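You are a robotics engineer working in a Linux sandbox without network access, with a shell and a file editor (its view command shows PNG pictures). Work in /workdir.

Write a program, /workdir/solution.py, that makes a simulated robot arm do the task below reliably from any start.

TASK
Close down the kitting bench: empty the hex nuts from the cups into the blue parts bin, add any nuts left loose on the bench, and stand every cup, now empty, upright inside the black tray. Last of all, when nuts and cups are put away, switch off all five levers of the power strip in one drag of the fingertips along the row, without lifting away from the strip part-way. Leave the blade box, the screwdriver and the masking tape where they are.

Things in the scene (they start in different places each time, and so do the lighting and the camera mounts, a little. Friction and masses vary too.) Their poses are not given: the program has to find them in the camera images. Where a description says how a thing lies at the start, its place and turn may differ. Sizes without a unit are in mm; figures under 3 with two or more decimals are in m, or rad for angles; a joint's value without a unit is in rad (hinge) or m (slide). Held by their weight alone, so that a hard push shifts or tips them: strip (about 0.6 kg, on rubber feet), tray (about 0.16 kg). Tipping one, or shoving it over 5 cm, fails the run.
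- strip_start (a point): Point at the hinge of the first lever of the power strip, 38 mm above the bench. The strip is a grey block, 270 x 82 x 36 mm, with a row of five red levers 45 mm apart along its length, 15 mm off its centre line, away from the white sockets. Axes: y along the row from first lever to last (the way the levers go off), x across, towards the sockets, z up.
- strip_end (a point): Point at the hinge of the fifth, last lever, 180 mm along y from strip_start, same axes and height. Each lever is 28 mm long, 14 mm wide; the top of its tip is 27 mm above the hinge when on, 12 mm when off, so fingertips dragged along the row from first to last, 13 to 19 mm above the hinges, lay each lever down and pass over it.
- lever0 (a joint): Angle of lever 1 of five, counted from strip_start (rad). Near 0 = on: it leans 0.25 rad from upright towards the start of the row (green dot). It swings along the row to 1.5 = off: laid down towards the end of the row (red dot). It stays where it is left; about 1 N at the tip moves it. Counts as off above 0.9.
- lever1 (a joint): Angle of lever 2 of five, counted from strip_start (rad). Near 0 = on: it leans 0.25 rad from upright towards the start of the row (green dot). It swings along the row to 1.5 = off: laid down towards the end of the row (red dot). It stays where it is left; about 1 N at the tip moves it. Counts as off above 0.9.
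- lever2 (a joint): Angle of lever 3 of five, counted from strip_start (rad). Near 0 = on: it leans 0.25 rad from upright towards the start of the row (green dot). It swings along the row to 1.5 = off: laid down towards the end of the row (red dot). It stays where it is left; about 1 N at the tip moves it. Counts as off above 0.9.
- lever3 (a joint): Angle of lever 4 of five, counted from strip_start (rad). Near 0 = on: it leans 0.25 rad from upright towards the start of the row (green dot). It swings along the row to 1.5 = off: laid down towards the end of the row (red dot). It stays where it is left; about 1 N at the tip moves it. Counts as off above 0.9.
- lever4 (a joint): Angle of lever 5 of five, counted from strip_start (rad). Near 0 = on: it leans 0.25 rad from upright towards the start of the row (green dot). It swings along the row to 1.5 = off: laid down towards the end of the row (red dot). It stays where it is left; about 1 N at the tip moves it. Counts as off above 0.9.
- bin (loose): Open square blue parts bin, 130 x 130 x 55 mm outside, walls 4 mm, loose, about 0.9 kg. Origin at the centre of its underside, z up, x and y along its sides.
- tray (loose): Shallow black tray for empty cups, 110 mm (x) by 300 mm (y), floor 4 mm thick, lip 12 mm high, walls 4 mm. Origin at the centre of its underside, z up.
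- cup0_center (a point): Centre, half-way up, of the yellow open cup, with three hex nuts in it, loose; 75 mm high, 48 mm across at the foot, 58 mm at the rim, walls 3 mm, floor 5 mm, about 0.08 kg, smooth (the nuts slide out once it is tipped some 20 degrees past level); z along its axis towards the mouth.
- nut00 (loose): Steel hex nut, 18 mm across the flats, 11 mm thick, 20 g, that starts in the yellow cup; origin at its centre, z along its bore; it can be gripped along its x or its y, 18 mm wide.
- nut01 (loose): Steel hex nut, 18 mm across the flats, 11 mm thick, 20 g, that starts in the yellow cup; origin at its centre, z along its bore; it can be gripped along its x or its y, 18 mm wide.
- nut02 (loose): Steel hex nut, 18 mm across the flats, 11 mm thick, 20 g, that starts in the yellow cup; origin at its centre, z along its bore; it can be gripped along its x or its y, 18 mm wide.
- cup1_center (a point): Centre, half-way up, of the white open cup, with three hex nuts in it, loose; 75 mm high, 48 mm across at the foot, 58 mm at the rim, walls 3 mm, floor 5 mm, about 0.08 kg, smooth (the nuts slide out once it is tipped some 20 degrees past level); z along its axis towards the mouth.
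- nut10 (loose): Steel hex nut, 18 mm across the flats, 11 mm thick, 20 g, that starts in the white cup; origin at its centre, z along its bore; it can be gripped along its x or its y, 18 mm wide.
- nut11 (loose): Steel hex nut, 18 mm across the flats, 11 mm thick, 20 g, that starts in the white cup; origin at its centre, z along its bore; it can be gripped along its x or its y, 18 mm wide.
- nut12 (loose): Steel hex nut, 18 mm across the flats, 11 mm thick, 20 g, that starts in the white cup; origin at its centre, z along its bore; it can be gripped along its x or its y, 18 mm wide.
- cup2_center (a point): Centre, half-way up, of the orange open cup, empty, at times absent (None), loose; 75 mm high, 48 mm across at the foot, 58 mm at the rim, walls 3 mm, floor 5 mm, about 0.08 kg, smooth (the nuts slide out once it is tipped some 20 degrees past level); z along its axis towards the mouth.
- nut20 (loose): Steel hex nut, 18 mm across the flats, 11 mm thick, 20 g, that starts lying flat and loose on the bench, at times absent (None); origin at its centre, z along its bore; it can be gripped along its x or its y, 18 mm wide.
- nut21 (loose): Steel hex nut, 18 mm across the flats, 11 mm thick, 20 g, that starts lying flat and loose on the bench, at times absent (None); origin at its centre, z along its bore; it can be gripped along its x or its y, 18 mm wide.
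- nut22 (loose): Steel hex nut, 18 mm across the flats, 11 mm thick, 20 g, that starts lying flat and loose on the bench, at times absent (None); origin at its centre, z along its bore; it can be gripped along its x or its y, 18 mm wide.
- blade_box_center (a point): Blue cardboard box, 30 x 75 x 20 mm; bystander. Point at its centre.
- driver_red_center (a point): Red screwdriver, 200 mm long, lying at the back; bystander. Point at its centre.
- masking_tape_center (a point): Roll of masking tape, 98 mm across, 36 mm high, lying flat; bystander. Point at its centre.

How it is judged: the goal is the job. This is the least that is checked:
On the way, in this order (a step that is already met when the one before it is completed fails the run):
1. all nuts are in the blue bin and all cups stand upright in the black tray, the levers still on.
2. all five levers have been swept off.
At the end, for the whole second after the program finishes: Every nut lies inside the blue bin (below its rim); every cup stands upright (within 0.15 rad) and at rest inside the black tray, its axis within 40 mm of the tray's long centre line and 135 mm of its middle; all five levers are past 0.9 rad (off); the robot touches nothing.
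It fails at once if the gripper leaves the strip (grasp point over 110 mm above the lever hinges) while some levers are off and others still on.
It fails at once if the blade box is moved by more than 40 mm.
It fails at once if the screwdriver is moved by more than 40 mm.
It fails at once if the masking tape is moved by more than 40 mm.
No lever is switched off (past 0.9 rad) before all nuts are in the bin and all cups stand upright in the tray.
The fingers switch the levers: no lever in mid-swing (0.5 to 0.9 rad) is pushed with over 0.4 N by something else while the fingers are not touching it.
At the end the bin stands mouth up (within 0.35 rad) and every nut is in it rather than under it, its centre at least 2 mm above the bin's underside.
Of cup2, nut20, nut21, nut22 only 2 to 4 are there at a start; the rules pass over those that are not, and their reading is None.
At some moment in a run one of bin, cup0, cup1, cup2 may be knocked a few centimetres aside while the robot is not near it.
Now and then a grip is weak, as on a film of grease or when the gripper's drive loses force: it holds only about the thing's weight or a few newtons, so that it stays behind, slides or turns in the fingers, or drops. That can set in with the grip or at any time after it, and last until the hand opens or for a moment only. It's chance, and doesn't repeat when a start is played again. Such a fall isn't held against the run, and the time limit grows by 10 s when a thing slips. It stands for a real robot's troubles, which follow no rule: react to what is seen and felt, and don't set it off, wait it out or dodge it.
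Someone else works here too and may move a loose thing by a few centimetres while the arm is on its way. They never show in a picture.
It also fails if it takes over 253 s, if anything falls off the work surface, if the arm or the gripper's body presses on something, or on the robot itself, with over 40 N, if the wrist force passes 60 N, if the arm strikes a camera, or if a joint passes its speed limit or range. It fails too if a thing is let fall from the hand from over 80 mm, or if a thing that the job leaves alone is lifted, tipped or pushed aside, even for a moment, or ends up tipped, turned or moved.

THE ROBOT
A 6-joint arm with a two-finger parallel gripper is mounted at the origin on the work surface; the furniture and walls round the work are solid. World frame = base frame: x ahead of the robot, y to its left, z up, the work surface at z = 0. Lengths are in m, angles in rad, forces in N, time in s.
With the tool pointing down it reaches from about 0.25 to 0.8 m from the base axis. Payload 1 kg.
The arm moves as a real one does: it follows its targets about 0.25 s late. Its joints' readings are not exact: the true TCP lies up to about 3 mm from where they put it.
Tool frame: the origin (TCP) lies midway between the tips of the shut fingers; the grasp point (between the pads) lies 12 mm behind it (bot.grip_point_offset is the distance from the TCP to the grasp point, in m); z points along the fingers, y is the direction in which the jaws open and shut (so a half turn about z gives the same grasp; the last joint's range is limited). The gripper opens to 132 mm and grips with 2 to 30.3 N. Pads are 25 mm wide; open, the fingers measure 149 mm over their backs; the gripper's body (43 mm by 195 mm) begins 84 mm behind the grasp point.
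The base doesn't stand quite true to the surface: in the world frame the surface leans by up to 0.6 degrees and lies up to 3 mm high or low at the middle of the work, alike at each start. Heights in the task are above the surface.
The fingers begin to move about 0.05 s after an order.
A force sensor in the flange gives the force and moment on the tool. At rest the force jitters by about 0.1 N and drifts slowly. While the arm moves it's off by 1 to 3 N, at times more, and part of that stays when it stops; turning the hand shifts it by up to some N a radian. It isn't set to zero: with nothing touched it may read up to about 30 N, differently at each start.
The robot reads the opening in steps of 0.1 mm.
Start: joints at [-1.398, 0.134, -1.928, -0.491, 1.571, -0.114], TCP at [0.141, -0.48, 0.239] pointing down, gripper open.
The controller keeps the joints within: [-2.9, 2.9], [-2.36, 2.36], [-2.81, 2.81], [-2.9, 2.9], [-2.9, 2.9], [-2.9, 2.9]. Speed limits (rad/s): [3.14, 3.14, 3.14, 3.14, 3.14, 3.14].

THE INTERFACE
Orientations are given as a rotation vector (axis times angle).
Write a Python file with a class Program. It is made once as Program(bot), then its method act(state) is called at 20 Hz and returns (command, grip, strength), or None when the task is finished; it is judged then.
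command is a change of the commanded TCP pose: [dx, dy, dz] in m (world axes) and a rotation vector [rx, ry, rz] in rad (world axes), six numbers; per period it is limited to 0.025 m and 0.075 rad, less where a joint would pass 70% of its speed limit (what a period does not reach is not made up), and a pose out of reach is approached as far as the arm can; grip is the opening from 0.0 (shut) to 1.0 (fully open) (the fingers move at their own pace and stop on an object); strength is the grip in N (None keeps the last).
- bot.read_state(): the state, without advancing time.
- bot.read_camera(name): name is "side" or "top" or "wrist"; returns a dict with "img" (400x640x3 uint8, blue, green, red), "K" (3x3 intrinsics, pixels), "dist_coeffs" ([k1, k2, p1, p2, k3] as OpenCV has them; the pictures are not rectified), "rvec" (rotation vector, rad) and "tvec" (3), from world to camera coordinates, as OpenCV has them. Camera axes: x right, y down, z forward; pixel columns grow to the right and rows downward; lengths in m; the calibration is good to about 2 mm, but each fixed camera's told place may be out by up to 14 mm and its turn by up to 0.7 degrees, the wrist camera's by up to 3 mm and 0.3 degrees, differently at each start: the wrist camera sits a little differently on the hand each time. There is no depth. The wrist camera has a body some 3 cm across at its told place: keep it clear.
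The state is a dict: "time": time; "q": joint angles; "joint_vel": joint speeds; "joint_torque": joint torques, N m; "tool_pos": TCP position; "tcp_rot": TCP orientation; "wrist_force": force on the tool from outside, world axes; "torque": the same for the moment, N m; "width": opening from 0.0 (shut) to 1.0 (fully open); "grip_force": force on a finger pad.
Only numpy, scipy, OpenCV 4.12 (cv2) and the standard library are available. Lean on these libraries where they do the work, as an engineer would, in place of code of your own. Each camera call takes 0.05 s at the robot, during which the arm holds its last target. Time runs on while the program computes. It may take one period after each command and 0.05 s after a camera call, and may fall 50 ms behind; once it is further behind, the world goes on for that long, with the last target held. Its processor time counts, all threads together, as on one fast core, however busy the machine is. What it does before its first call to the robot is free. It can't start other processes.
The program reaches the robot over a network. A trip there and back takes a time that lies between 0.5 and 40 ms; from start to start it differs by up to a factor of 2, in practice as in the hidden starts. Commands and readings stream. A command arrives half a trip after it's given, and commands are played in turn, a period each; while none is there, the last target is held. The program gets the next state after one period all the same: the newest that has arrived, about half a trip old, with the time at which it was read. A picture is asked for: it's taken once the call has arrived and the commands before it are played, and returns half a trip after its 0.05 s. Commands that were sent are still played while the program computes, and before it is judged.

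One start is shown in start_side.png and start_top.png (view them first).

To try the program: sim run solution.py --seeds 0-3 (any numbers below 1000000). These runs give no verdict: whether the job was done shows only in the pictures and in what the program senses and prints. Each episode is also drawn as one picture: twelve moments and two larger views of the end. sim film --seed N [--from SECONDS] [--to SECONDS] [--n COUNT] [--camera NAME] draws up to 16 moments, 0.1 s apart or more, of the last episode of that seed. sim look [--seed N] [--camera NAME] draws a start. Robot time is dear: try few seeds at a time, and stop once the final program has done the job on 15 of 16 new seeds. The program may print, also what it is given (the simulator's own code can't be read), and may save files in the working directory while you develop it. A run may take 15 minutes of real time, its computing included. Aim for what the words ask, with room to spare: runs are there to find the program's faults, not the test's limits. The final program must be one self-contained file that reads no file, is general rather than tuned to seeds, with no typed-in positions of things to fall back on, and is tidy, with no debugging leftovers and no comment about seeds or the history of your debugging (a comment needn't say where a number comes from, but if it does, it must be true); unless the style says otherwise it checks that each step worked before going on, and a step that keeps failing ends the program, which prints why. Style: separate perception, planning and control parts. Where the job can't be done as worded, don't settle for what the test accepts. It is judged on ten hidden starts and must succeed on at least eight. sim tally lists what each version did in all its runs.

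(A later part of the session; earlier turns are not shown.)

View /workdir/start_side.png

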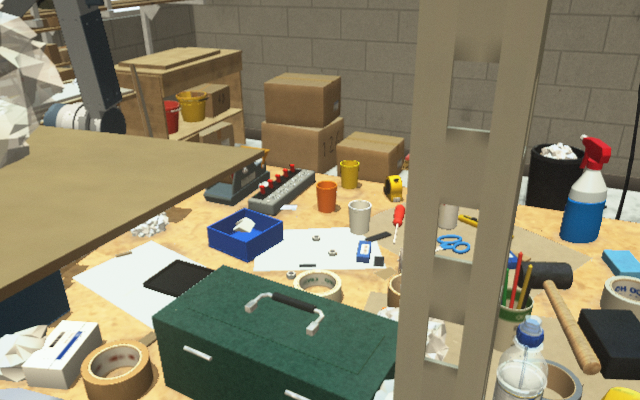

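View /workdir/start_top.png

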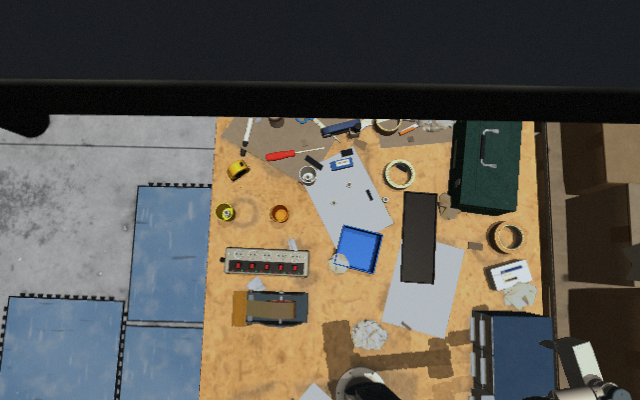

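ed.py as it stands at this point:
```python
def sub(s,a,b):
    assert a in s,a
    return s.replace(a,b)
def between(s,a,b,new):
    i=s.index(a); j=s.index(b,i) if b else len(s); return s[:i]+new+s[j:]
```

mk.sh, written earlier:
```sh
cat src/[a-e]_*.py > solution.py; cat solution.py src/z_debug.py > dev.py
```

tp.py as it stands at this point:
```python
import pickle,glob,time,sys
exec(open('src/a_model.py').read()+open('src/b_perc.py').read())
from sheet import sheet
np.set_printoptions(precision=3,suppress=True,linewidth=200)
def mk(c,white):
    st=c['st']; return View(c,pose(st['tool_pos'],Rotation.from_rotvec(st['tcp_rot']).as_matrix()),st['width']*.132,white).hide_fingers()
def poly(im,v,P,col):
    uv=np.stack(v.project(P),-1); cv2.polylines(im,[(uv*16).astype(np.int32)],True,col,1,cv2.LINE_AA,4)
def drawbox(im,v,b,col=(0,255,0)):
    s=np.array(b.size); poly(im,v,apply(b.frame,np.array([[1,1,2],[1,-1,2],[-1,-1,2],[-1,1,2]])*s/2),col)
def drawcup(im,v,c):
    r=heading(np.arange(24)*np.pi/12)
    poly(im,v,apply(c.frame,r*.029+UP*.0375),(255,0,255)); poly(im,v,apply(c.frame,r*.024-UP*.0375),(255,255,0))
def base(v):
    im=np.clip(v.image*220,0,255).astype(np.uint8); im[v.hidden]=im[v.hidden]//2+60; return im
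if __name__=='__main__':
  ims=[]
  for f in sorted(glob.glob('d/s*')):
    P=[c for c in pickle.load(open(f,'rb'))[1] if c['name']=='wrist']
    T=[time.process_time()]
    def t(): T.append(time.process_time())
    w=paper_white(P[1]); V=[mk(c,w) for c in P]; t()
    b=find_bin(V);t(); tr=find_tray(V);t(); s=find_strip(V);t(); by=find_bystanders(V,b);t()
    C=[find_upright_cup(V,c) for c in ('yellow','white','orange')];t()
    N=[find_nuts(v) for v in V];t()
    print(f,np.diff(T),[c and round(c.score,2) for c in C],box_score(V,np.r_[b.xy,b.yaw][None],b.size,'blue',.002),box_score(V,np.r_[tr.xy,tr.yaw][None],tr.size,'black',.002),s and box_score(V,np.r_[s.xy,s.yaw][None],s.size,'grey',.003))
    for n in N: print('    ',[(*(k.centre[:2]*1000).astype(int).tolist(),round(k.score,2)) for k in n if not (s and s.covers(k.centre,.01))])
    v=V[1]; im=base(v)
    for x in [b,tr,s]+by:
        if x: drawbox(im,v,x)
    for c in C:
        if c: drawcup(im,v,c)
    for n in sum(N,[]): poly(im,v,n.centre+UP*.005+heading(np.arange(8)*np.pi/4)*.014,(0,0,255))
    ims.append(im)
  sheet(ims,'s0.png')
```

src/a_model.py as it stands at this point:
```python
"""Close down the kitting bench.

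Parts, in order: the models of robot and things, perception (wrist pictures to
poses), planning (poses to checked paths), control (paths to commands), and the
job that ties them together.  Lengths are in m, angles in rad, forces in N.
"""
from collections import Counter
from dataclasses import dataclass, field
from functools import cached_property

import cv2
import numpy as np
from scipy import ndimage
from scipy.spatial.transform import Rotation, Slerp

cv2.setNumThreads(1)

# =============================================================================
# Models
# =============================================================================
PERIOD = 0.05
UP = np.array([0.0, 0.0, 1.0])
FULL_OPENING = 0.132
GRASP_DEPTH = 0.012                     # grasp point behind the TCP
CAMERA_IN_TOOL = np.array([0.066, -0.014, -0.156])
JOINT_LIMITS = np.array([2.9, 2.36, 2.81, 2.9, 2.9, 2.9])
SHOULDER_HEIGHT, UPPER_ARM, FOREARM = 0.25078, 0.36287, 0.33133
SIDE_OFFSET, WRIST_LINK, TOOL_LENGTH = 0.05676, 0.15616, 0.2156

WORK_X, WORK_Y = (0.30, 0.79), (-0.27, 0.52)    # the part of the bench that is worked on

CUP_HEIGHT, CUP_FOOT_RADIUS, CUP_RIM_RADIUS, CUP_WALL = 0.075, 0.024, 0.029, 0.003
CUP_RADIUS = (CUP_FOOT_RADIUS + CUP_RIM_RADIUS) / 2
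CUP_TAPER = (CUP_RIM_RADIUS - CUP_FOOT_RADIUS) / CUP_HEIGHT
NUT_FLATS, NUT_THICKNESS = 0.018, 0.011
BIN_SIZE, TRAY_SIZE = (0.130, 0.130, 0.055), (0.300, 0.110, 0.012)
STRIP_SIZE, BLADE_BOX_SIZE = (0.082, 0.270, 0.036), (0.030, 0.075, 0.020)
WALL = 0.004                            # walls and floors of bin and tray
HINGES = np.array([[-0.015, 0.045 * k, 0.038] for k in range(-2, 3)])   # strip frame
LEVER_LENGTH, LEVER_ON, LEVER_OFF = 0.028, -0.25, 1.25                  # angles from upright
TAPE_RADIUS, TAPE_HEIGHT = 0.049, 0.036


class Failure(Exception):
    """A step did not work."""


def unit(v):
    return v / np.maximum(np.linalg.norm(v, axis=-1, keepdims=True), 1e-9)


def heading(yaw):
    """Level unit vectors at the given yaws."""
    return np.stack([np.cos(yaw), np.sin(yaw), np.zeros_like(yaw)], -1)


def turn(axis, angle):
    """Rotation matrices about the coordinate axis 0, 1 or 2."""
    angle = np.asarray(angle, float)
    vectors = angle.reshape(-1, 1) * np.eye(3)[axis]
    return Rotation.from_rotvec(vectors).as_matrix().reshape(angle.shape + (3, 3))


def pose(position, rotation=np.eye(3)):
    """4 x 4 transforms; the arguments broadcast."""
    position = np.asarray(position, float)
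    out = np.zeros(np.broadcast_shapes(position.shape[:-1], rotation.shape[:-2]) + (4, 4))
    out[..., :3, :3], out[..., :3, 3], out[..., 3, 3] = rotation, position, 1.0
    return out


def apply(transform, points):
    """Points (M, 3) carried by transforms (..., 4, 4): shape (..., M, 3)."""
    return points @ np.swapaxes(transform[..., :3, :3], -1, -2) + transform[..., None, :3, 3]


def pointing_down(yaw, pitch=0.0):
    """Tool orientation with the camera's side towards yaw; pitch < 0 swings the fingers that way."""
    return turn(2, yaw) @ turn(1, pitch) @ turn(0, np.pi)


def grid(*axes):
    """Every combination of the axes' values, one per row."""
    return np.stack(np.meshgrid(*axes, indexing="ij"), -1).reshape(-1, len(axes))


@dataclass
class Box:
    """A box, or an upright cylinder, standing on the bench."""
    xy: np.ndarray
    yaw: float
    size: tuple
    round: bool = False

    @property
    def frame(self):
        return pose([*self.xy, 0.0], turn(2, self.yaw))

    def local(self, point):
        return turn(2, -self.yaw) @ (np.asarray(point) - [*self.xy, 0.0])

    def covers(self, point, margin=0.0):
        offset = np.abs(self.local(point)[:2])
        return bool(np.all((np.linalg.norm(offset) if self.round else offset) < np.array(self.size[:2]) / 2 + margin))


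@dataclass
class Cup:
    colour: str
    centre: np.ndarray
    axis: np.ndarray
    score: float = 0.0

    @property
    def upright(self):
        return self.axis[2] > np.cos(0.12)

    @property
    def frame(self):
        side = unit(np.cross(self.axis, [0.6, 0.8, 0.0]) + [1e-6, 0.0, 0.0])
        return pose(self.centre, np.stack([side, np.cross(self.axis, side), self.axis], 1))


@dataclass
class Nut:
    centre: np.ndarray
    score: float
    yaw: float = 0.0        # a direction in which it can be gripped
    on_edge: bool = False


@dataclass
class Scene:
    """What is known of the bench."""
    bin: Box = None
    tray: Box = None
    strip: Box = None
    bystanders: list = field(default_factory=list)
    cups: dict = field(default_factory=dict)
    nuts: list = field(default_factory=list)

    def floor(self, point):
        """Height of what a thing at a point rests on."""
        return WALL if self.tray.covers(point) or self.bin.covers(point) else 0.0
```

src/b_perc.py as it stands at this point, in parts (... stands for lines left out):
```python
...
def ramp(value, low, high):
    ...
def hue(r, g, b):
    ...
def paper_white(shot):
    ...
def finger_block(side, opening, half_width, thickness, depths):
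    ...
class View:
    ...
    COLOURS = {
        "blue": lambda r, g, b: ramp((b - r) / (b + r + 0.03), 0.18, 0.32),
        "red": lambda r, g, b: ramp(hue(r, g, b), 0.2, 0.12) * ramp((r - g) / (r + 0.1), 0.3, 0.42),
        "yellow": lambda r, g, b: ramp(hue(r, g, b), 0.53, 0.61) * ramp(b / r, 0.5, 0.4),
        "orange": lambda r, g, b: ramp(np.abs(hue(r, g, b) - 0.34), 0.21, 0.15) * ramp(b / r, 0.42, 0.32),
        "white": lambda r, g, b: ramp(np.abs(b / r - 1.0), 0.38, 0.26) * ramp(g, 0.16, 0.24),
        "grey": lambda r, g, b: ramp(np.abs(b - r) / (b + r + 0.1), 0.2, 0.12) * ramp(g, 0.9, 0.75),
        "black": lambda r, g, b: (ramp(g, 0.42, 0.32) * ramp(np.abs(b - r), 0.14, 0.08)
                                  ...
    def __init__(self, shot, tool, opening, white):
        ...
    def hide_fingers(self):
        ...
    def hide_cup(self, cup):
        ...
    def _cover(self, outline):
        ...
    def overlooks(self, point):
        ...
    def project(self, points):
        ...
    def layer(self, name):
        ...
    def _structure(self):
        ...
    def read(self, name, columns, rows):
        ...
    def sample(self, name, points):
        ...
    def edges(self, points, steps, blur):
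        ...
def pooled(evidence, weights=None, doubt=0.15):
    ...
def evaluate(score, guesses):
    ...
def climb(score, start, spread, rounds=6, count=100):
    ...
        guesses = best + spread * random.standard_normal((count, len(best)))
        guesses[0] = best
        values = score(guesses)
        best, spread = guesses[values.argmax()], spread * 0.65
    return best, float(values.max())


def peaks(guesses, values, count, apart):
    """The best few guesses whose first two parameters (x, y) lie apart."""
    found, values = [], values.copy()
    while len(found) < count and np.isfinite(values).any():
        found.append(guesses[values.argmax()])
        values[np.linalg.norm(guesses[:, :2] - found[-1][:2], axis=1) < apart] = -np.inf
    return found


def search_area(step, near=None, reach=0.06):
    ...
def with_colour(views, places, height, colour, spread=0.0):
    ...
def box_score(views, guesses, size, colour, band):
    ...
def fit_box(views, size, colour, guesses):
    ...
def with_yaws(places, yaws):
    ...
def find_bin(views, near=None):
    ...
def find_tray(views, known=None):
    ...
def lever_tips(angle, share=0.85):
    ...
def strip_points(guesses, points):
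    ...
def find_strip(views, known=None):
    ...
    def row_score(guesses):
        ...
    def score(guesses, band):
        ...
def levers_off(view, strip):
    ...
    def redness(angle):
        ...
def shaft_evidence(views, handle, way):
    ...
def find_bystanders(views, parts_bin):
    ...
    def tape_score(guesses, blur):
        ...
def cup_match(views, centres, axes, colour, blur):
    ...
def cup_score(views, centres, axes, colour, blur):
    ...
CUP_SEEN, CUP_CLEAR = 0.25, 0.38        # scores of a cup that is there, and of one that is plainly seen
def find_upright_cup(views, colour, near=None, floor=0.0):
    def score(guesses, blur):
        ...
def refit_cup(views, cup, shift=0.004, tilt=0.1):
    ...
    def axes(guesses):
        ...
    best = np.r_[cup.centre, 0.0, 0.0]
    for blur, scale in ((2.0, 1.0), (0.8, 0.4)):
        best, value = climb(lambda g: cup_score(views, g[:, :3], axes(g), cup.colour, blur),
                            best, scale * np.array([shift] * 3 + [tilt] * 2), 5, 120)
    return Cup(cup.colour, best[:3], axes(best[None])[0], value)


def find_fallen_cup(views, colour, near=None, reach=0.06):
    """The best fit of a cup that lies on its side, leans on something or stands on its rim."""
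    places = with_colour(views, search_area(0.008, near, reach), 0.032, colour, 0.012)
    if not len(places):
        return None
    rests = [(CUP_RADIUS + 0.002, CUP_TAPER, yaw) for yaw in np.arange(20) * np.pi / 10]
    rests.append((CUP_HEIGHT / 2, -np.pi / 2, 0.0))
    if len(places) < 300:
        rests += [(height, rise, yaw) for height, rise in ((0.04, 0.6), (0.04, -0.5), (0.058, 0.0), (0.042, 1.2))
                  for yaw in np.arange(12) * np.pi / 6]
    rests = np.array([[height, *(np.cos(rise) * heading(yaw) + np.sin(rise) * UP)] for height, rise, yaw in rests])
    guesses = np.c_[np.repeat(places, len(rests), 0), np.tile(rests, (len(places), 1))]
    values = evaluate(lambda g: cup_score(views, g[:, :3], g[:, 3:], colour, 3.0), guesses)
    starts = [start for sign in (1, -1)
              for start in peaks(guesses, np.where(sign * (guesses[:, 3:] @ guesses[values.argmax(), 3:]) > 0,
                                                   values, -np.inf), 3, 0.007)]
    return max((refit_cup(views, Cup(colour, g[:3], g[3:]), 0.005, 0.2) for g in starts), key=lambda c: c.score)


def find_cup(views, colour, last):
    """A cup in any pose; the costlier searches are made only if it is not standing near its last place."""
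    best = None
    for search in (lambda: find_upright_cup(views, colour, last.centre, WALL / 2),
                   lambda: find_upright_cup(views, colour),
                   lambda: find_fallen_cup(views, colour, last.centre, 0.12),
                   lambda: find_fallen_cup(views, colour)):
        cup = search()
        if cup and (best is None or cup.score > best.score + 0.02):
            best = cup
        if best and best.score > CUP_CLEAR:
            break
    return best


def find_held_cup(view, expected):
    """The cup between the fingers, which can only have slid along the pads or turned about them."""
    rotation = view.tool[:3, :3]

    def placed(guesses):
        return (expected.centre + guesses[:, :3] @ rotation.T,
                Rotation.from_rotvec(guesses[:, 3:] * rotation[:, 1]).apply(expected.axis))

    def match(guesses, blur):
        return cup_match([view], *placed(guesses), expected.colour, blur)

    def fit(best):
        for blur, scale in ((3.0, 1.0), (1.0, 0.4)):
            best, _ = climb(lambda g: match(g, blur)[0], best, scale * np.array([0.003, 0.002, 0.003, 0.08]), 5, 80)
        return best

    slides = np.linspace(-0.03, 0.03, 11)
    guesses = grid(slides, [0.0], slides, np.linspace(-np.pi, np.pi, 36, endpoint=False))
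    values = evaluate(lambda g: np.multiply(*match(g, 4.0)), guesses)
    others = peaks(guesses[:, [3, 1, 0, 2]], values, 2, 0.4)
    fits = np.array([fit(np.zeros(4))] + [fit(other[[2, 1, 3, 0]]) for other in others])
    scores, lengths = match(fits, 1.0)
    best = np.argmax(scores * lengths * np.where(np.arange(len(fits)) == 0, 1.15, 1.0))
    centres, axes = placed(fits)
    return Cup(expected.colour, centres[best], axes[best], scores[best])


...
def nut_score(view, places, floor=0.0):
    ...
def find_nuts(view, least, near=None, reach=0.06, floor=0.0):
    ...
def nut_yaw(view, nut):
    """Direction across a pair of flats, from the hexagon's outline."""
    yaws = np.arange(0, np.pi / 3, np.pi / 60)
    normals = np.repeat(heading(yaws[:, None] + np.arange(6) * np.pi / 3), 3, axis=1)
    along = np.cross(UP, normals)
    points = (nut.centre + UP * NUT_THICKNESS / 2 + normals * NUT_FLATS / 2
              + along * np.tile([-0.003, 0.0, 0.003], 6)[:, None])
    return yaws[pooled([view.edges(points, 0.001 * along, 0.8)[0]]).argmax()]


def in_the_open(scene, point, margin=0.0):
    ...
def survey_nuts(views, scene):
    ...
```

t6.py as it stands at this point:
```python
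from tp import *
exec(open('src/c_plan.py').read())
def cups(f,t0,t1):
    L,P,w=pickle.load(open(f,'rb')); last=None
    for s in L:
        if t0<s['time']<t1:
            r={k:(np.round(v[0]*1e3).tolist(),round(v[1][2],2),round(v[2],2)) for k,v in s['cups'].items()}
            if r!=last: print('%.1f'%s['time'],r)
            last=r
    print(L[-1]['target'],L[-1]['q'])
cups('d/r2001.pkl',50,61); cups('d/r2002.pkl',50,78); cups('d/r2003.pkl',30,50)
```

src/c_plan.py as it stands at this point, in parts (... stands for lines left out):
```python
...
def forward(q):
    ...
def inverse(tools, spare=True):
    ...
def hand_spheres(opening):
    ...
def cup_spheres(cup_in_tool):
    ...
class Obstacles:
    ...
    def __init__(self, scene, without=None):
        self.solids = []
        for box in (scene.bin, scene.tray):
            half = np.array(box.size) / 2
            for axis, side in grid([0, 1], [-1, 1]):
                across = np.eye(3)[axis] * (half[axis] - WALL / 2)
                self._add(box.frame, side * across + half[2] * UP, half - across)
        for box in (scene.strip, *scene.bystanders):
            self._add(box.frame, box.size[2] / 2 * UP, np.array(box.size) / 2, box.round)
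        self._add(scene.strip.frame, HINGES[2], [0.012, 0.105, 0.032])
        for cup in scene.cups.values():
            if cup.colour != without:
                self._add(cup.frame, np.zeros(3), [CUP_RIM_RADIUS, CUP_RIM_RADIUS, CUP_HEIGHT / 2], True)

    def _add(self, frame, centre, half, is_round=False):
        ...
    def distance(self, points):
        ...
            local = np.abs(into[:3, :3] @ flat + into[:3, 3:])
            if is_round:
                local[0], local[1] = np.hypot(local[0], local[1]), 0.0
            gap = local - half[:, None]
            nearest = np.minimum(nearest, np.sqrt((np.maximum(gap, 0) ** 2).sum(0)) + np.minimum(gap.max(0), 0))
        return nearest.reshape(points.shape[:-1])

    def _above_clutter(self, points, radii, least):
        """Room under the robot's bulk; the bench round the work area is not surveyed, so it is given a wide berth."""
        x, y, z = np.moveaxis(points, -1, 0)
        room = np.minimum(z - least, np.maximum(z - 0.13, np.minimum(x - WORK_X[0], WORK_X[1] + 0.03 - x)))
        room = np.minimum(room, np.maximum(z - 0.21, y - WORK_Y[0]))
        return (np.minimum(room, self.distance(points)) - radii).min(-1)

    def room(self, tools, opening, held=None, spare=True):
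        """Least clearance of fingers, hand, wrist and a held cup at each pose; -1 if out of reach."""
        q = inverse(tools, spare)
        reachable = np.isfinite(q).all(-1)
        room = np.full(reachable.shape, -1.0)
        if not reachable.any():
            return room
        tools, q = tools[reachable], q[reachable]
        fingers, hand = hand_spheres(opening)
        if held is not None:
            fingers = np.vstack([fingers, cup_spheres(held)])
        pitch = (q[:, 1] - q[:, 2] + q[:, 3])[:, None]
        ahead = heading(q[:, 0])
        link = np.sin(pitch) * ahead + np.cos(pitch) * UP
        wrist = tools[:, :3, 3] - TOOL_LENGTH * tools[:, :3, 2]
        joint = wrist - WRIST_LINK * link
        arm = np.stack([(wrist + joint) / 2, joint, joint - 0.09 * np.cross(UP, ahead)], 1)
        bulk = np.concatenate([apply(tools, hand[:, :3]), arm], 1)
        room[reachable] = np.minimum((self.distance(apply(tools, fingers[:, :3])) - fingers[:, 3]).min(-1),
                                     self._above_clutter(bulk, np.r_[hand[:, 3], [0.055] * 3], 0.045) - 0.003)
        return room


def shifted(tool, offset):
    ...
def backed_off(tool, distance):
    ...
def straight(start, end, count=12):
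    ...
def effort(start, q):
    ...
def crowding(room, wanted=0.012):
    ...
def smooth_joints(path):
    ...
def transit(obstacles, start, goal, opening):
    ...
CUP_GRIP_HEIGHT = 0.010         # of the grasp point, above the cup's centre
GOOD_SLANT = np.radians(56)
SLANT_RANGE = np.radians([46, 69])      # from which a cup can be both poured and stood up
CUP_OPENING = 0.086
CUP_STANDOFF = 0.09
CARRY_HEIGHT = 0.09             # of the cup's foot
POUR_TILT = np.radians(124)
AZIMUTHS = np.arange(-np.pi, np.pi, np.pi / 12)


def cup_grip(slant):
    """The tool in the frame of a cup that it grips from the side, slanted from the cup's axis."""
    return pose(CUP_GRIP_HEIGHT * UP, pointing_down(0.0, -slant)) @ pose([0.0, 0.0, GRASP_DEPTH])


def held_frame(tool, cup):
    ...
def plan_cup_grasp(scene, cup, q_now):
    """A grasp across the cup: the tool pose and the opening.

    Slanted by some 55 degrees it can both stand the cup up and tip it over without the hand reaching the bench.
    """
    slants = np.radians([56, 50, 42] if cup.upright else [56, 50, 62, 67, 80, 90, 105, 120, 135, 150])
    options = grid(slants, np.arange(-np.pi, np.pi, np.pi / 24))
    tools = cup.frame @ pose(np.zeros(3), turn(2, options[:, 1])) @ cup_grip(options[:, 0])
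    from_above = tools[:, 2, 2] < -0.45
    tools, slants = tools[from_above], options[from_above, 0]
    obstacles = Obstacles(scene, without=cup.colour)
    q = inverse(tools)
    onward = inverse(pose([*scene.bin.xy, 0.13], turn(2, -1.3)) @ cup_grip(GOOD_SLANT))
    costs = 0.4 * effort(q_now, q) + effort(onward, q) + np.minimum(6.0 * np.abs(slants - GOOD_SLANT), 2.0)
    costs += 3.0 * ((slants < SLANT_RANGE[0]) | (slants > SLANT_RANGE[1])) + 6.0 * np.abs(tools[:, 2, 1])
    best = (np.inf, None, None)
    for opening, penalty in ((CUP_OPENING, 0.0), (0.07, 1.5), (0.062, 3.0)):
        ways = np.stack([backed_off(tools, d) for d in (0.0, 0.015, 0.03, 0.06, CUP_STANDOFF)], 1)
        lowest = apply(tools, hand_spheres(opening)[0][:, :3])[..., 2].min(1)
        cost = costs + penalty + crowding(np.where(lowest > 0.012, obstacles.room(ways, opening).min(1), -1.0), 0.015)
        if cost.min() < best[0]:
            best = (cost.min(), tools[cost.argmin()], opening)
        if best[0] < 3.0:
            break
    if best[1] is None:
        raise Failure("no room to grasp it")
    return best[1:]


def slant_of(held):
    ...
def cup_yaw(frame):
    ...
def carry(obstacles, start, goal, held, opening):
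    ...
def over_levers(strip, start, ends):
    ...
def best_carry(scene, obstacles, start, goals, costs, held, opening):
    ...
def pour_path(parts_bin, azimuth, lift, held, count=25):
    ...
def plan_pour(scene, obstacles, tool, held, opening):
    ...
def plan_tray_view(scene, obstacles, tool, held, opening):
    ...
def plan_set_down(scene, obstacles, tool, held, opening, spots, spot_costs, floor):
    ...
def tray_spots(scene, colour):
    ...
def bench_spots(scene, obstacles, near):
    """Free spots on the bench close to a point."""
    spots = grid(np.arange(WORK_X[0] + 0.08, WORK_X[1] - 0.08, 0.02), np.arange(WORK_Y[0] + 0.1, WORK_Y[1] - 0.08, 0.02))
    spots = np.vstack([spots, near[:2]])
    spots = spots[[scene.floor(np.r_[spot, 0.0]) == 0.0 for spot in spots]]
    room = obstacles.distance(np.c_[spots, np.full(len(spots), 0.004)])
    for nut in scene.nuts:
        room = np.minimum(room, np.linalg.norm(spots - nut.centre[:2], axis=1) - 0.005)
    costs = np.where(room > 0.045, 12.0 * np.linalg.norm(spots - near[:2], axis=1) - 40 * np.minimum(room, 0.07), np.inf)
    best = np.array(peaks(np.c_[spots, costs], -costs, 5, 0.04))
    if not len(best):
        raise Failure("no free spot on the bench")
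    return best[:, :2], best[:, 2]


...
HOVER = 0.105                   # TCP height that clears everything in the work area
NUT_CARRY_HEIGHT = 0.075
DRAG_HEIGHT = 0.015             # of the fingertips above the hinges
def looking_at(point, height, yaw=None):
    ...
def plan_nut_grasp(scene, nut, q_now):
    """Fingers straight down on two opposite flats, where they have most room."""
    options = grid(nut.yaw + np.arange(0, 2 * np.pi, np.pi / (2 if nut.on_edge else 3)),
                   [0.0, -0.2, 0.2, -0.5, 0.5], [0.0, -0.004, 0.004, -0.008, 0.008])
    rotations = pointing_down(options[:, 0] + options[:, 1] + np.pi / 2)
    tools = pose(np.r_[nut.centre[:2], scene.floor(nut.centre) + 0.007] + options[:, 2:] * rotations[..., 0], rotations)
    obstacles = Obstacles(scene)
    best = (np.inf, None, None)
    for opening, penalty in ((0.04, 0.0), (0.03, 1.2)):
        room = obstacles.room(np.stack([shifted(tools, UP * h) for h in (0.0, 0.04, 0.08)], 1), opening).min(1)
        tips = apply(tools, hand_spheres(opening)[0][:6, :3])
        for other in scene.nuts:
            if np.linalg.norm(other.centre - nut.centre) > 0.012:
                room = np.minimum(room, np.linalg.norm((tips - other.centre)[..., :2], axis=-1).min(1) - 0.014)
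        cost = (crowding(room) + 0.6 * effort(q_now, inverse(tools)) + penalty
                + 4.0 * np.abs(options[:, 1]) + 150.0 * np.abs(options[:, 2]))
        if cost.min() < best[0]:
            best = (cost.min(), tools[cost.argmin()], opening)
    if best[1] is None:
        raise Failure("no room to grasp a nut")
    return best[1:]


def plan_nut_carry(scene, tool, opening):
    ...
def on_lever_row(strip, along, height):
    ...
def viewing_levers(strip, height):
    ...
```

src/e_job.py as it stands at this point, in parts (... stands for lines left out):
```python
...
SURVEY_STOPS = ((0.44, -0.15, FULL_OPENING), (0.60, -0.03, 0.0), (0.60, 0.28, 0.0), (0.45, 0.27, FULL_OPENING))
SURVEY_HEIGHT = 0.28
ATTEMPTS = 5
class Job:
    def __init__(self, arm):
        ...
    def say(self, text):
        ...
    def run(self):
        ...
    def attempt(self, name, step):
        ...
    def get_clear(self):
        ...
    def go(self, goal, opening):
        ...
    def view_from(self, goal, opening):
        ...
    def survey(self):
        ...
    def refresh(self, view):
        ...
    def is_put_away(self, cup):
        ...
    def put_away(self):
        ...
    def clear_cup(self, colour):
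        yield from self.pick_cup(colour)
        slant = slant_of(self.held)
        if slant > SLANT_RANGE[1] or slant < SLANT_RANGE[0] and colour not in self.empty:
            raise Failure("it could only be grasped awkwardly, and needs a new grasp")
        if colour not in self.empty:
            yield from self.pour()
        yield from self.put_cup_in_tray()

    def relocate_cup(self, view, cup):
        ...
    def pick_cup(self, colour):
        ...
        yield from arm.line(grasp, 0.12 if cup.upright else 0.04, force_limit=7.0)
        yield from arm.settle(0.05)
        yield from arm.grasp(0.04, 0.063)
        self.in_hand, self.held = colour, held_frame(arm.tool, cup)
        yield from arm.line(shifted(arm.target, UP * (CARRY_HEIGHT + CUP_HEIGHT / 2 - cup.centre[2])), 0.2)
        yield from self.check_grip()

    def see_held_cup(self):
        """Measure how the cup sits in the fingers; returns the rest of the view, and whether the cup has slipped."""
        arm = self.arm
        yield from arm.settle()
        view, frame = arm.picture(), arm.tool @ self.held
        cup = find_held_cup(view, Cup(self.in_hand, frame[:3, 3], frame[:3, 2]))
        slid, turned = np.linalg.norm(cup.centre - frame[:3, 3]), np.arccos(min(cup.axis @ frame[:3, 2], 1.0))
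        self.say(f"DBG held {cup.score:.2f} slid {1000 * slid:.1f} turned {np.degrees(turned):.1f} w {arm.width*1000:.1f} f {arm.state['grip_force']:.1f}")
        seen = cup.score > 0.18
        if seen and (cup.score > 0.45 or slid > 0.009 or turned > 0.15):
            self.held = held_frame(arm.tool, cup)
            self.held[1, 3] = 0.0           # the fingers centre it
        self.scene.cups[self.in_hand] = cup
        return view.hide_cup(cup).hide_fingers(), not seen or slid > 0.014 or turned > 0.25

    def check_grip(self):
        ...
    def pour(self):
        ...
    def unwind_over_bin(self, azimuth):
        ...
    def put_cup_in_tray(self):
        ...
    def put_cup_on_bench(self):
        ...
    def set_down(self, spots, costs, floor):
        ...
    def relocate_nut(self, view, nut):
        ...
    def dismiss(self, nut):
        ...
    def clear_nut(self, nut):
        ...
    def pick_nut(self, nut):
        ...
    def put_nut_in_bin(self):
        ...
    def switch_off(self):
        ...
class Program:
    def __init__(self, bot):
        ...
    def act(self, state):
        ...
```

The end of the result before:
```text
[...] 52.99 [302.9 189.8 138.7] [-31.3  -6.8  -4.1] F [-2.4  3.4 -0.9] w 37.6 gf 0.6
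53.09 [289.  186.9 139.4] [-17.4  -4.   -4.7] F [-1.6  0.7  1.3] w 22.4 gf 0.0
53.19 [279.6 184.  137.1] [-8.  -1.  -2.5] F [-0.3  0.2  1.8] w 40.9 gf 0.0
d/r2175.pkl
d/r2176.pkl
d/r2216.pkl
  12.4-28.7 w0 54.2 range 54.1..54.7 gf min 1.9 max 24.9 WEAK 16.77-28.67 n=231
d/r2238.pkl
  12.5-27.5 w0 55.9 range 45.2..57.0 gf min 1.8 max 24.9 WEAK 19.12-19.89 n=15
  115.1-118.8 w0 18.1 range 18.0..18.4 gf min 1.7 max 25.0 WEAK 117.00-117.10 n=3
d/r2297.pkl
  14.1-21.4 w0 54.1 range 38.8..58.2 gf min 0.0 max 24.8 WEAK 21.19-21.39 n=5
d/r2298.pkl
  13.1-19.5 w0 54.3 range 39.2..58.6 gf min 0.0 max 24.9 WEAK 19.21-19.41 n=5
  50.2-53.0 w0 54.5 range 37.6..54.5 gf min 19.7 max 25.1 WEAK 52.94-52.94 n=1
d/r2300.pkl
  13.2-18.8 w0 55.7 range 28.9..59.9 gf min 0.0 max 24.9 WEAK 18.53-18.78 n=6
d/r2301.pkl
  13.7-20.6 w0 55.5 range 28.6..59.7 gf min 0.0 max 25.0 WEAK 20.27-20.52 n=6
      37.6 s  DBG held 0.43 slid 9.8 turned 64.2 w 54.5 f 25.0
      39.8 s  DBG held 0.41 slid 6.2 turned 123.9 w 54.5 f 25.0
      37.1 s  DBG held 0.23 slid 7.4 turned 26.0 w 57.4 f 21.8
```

```bash
cd /workdir; cat > t7.py <<'E'
from tp import *
L,P,w=pickle.load(open('d/r1635.pkl','rb'))
L2,P2,w2=pickle.load(open('d/r2175.pkl','rb'))
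l,p=pickle.load(open('d/k1064.pkl','rb')); pk=[c for c in p if c['name']=='wrist']
ims=[]
for c in (P2[0],P2[3],pk[-1],P[4],P[9],P[15]):
    v=mk(c,w); im=np.clip(v.image*220,0,255).astype('u1')
    for h,col in ((0.0,(0,255,0)),(.10,(0,255,255)),(.14,(0,0,255))):
        poly(im,v,np.array([[.31,.18,h],[.31,.42,h],[.2,.42,h],[.2,.18,h]]),col)
    for h,col in ((0.0,(0,255,0)),(.15,(0,255,255)),(.21,(0,0,255))):
        if v.eye[1]<0.05: poly(im,v,np.array([[.2,-.27,h],[.5,-.27,h],[.8,-.27,h],[.5,-.27,h]]),col)
    ims.append(im)
sheet(ims,'s0.png')
E
python3 t7.py
```

View /workdir/s0.png

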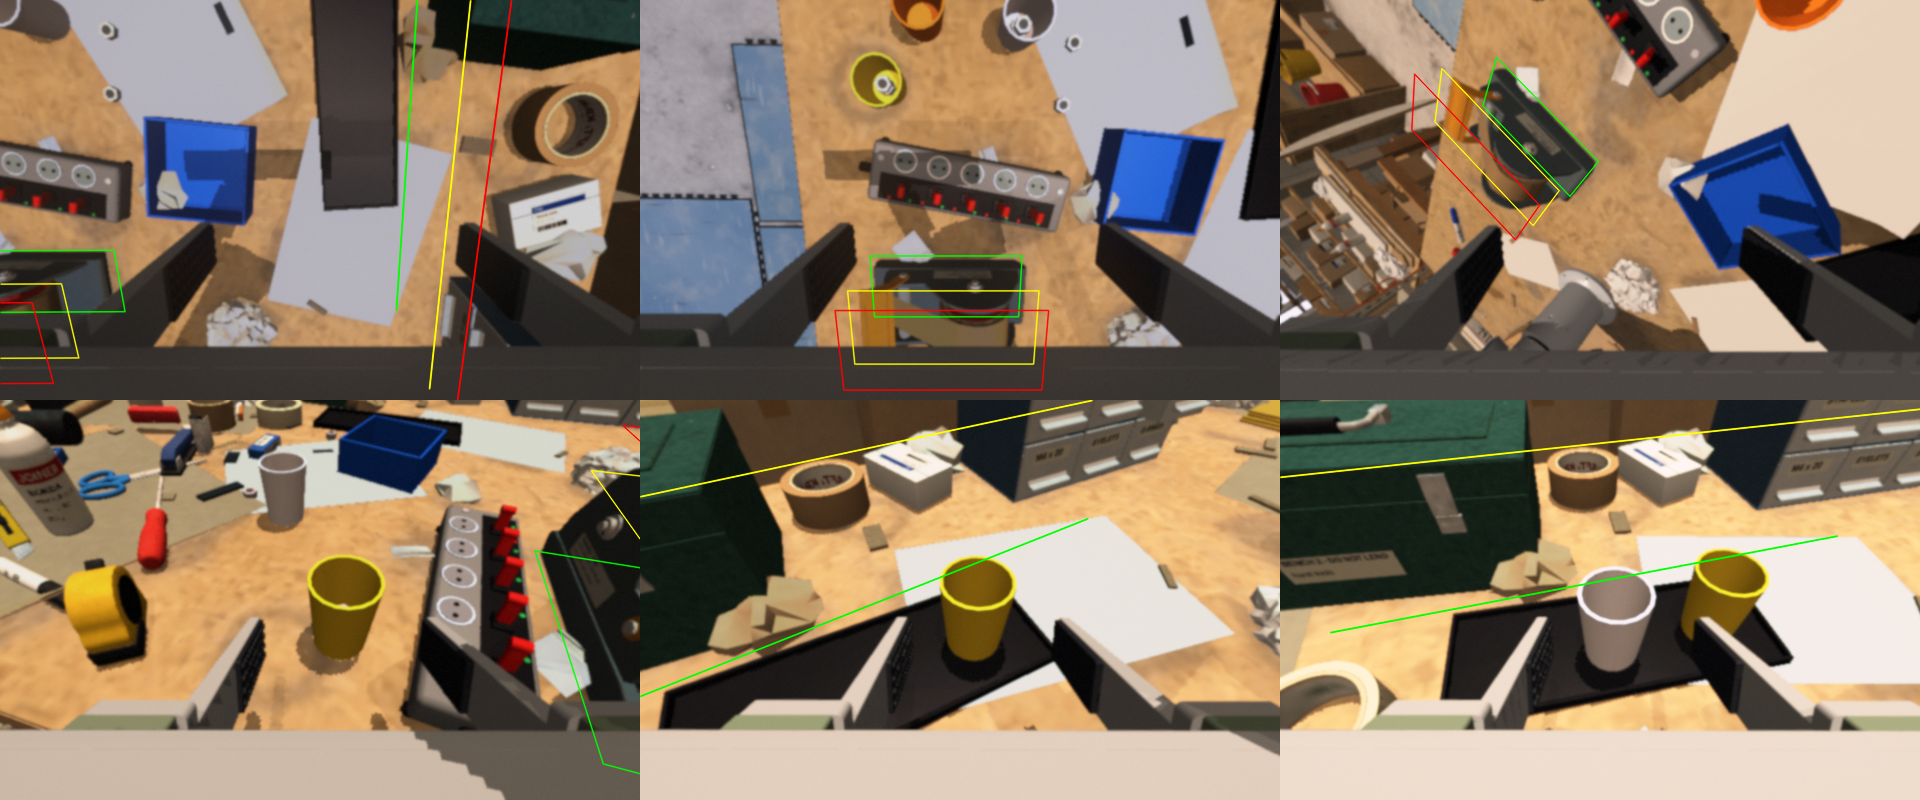

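```bash
cd /workdir; python3 - <<'E'
from ed import *
s=open('src/a_model.py').read()
s=sub(s,"    on_edge: bool = False\n","")
s=sub(s,'''# the part of the bench that is worked on
''','''# the part of the bench that is worked on
# The fixed clutter round it, which the robot keeps out of: x range, y range, height
KEEP_OUT = (((0.10, 0.31), (0.16, 0.60), 0.145), ((0.10, 0.25), (-0.35, 0.16), 0.09),
            ((0.00, 0.54), (-0.70, -0.34), 0.19), ((0.54, 1.10), (-0.70, -0.28), 0.21),
            ((0.82, 1.10), (-0.28, 0.60), 0.13), ((0.69, 0.82), (0.39, 0.49), 0.07))
''')
open('src/a_model.py','w').write(s)

s=open('src/b_perc.py').read()
s=between(s,"def find_fallen_cup","def find_cup(",'''def find_fallen_cup(views, colour, near=None, reach=0.06):
    """The best fit of a cup that lies on its side, leans on something or stands on its rim."""
    def tried(centres, axes):
        guesses = np.c_[np.repeat(centres, len(axes), 0), np.tile(axes, (len(centres), 1))]
        return guesses, evaluate(lambda g: cup_score(views, g[:, :3], g[:, 3:], colour, 3.0), guesses)

    def directions(rise):
        count = max(round(16 * np.cos(rise)), 1)
        return np.cos(rise) * heading(np.arange(count) * 2 * np.pi / count) + np.sin(rise) * UP

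    places = with_colour(views, search_area(0.009, near, reach), 0.032, colour, 0.012)
    if not len(places):
        return None
    lying = tried(np.c_[places, np.full(len(places), 0.031)], np.vstack([directions(CUP_TAPER), -UP]))
    offsets = grid([-0.008, 0.0, 0.008], [-0.008, 0.0, 0.008], [-0.002, 0.012, 0.028])
    guesses, values = tried(np.vstack([guess[:3] + offsets for guess in peaks(*lying, 4, 0.016)]),
                            np.vstack([directions(rise) for rise in np.linspace(-1.5, 1.5, 9)]))
    starts = peaks(guesses[:, [3, 4, 5, 0, 1, 2]], values, 7, 0.45, dimensions=3)
    return max((refit_cup(views, Cup(colour, g[3:], g[:3]), 0.005, 0.2) for g in starts), key=lambda cup: cup.score)


''')
s=sub(s,'''def peaks(guesses, values, count, apart):
    """The best few guesses whose first two parameters (x, y) lie apart."""''','''def peaks(guesses, values, count, apart, dimensions=2):
    """The best few guesses whose leading parameters lie apart."""''')
s=sub(s,"np.linalg.norm(guesses[:, :2] - found[-1][:2], axis=1) < apart","np.linalg.norm((guesses - found[-1])[:, :dimensions], axis=1) < apart")
s=sub(s,'''    others = peaks(guesses[:, [3, 1, 0, 2]], values, 2, 0.4)
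    fits = np.array([fit(np.zeros(4))] + [fit(other[[2, 1, 3, 0]]) for other in others])''','''    others = peaks(guesses[:, ::-1], values, 2, 0.4, dimensions=1)
    fits = np.array([fit(np.zeros(4))] + [fit(other[::-1]) for other in others])''')
open('src/b_perc.py','w').write(s)

s=open('src/c_plan.py').read()
s=sub(s,"np.pi / (2 if nut.on_edge else 3)),\n                   [0.0","np.pi / 3),\n                   [0.0")
s=between(s,"    def _above_clutter","    def room(","")
s=sub(s,'''        for cup in scene.cups.values():
            if cup.colour != without:''','''        for xs, ys, height in KEEP_OUT:
            self._add(np.eye(4), [np.mean(xs), np.mean(ys), 0.0], [np.ptp(xs) / 2, np.ptp(ys) / 2, height])
        for cup in scene.cups.values():
            if cup.colour != without:''')
s=between(s,"        room[reachable] = np.min","        return room\n\n\ndef shifted",'''        bulk_room = np.minimum(self.distance(bulk), bulk[..., 2] - 0.045) - np.r_[hand[:, 3], [0.055] * 3] - 0.003
        finger_room = self.distance(apply(tools, fingers[:, :3])) - fingers[:, 3]
        room[reachable] = np.minimum(bulk_room.min(-1), finger_room.min(-1))
''')
s=sub(s,'''    best = (np.inf, None, None)
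    for opening, penalty in ((CUP_OPENING, 0.0), (0.07, 1.5), (0.062, 3.0)):
        ways = np.stack([backed_off(tools, d) for d in (0.0, 0.015, 0.03, 0.06, CUP_STANDOFF)], 1)
        lowest = apply(tools, hand_spheres(opening)[0][:, :3])[..., 2].min(1)
        cost = costs + penalty + crowding(np.where(lowest > 0.012, obstacles.room(ways, opening).min(1), -1.0), 0.015)
''','''    ways = np.stack([backed_off(tools, d) for d in (0.0, 0.015, 0.03, 0.06, CUP_STANDOFF)], 1)
    closing = np.min([obstacles.room(tools, width) for width in (0.056, 0.07)], 0)
    lowest = apply(tools, hand_spheres(0.07)[0][:, :3])[..., 2].min(1)
    best = (np.inf, None, None)
    for opening, penalty in ((CUP_OPENING, 0.0), (0.07, 1.5), (0.062, 3.0)):
        shuts = (closing if opening > 0.07 else obstacles.room(tools, 0.056)) > 0.0
        room = np.where(shuts & (lowest > 0.012), obstacles.room(ways, opening).min(1), -1.0)
        cost = costs + penalty + crowding(room, 0.015)
''')
s=sub(s,'''        raise Failure("no room to grasp it")
    return best[1:]
''','''        raise NoRoom("no room to grasp it")
    return best[1:]


def plan_cup_drag(scene, cup):
    """For a cup lying against a wall: the pose that puts the shut fingertips in its mouth, and the way to pull."""
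    obstacles = Obstacles(scene, without=cup.colour)
    side = unit(np.cross(cup.axis, UP))
    frame = pose(cup.centre, np.stack([np.cross(side, cup.axis), side, cup.axis], 1))
    slants = np.radians([50, 55, 60, 65, 70])
    corners = pose(np.outer(CUP_HEIGHT / 2 - 0.019 / np.tan(slants), UP), pointing_down(0.0, -slants))
    tools = frame @ corners @ pose([0.0125, 0.0, 0.0])
    room = obstacles.room(np.stack([backed_off(tools, d) for d in (0.0, 0.03, CUP_STANDOFF)], 1), 0.0).min(1)
    if abs(cup.axis[2]) > 0.4 or room.max() < 0.002:
        raise Failure("no room to grasp it or to pull it clear")
    beside = cup.centre + np.outer([0.03, -0.03], side)
    return tools[np.argmax(room > 0.002)], 0.038 * (side, -side)[obstacles.distance(beside).argmax()]
''')
s=sub(s,"def cup_grip(slant):",'''class NoRoom(Failure):
    """The fingers do not fit round a thing."""


def cup_grip(slant):''')
s=sub(s,"np.arange(WORK_X[0] + 0.08, WORK_X[1] - 0.08, 0.02)","np.arange(WORK_X[0] + 0.1, WORK_X[1] - 0.1, 0.02)")
open('src/c_plan.py','w').write(s)

s=open('src/e_job.py').read()
s=sub(s,'''        yield from self.pick_cup(colour)
        slant''','''        try:
            yield from self.pick_cup(colour)
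        except NoRoom:
            yield from self.drag_cup(colour)
            raise
        slant''')
s=sub(s,'''    def see_held_cup''','''    def drag_cup(self, colour):
        """Pull a lying cup by its mouth to where the fingers fit round it."""
        arm, scene = self.arm, self.scene
        hook, _ = plan_cup_drag(scene, scene.cups[colour])
        view = yield from self.view_from(backed_off(hook, CUP_STANDOFF), 0.04)
        self.refresh(view)
        hook, pull = plan_cup_drag(scene, self.relocate_cup(view, scene.cups[colour]))
        yield from arm.set_fingers(0.0)
        yield from arm.line(backed_off(hook, 0.05), 0.15)
        yield from arm.line(hook, 0.03, force_limit=5.0)
        yield from arm.line(shifted(hook, pull), 0.03, force_limit=7.0)
        yield from arm.line(shifted(hook, 0.8 * pull), 0.05)
        yield from arm.line(backed_off(arm.target, 0.07), 0.1)

    def see_held_cup''')
open('src/e_job.py','w').write(s)
E
sh mk.sh; cat > t8.py <<'E'
from tp import *
ims=[]
for f,t0,col,near in (('2301',22,'white',(.48,-.05)),('2297',23,'yellow',(.5,0)),('2298',22,'yellow',(.4,0)),('1745',49,'yellow',(.5,-.15)),('2297',86,'white',(.33,-.2)),('2002',58,'white',(.33,-.16)),('2298',54,'white',(.36,.1)),('2176',93,'white',(.45,-.1)),('2175',92,'yellow',(.43,-.2))):
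    L,P,w=pickle.load(open('d/r%s.pkl'%f,'rb'))
    V=[mk(c,w) for c in P if c['st']['time']>t0 and abs(c['st']['tool_pos'][2]-.28)<.005][:4]
    t=time.process_time()
    u=find_upright_cup(V,col,np.array(near),.002); ua=find_upright_cup(V,col); t1=time.process_time(); k=find_fallen_cup(V,col,np.array(near),.12); t2=time.process_time(); ka=find_fallen_cup(V,col)
    print(f,col,*[(c and (round(c.score,2),c.centre.round(3).tolist(),round(c.axis[2],2))) for c in (u,ua,k,ka)],'%.1f %.1f %.1f'%(t1-t,t2-t1,time.process_time()-t2),sep='\n   ')
    v=min(V,key=lambda v:v.eye[1]); im=base(v); drawcup(im,v,k); drawcup(im,v,ka); ims.append(im)
sheet(ims,'s0.png')
E
OMP_NUM_THREADS=1 python3 t8.py
```

View /workdir/s0.png

```text
2301
   white
   (0.34, [0.517, -0.042, 0.04], np.float64(1.0))
   (0.32, [0.516, -0.043, 0.038], np.float64(1.0))
   (0.51, [0.516, -0.053, 0.048], np.float64(0.95))
   (0.31, [0.436, 0.318, 0.017], np.float64(-0.01))
   0.4 0.9 1.8
2297
   yellow
   (0.16, [0.58, 0.013, 0.04], np.float64(1.0))
   (0.16, [0.58, 0.012, 0.038], np.float64(1.0))
   (0.53, [0.567, 0.013, 0.031], np.float64(0.01))
   (0.53, [0.568, 0.012, 0.031], np.float64(-0.0))
   0.2 0.7 0.8
2298
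   yellow
   (0.22, [0.42, 0.041, 0.04], np.float64(1.0))
   (0.23, [0.416, 0.038, 0.038], np.float64(1.0))
   (0.53, [0.409, 0.036, 0.028], np.float64(0.05))
   (0.52, [0.41, 0.036, 0.028], np.float64(0.04))
   0.2 0.8 0.8
1745
   yellow
   (0.18, [0.523, -0.154, 0.04], np.float64(1.0))
   (0.18, [0.522, -0.155, 0.038], np.float64(1.0))
   (0.48, [0.524, -0.155, 0.039], np.float64(0.37))
   (0.48, [0.525, -0.155, 0.038], np.float64(0.36))
   0.2 0.9 0.8
2297
   white
   (0.37, [0.314, -0.184, 0.04], np.float64(1.0))
   (0.38, [0.313, -0.185, 0.038], np.float64(1.0))
   (0.4, [0.313, -0.184, 0.038], np.float64(1.0))
   (0.4, [0.313, -0.184, 0.038], np.float64(1.0))
   0.3 1.1 1.6
2002
   white
   (0.39, [0.323, -0.16, 0.04], np.float64(1.0))
   (0.41, [0.322, -0.161, 0.038], np.float64(1.0))
   (0.45, [0.322, -0.161, 0.037], np.float64(1.0))
   (0.45, [0.322, -0.16, 0.037], np.float64(1.0))
   0.4 1.1 1.9
2298
   white
   (0.17, [0.388, 0.092, 0.04], np.float64(1.0))
   (0.16, [0.389, 0.093, 0.038], np.float64(1.0))
   (0.38, [0.386, 0.102, 0.041], np.float64(-0.15))
   (0.38, [0.386, 0.102, 0.042], np.float64(-0.14))
   0.4 0.8 1.7
2176
   white
   (0.53, [0.485, -0.086, 0.04], np.float64(1.0))
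   (0.54, [0.485, -0.087, 0.038], np.float64(1.0))
   (0.55, [0.485, -0.087, 0.037], np.float64(1.0))
   (0.55, [0.485, -0.087, 0.037], np.float64(1.0))
   0.4 1.0 1.9
2175
   yellow
   (0.45, [0.42, -0.197, 0.04], np.float64(1.0))
   (0.44, [0.419, -0.198, 0.038], np.float64(1.0))
   (0.5, [0.42, -0.197, 0.039], np.float64(1.0))
   (0.49, [0.42, -0.197, 0.041], np.float64(1.0))
   0.2 0.8 0.8
```

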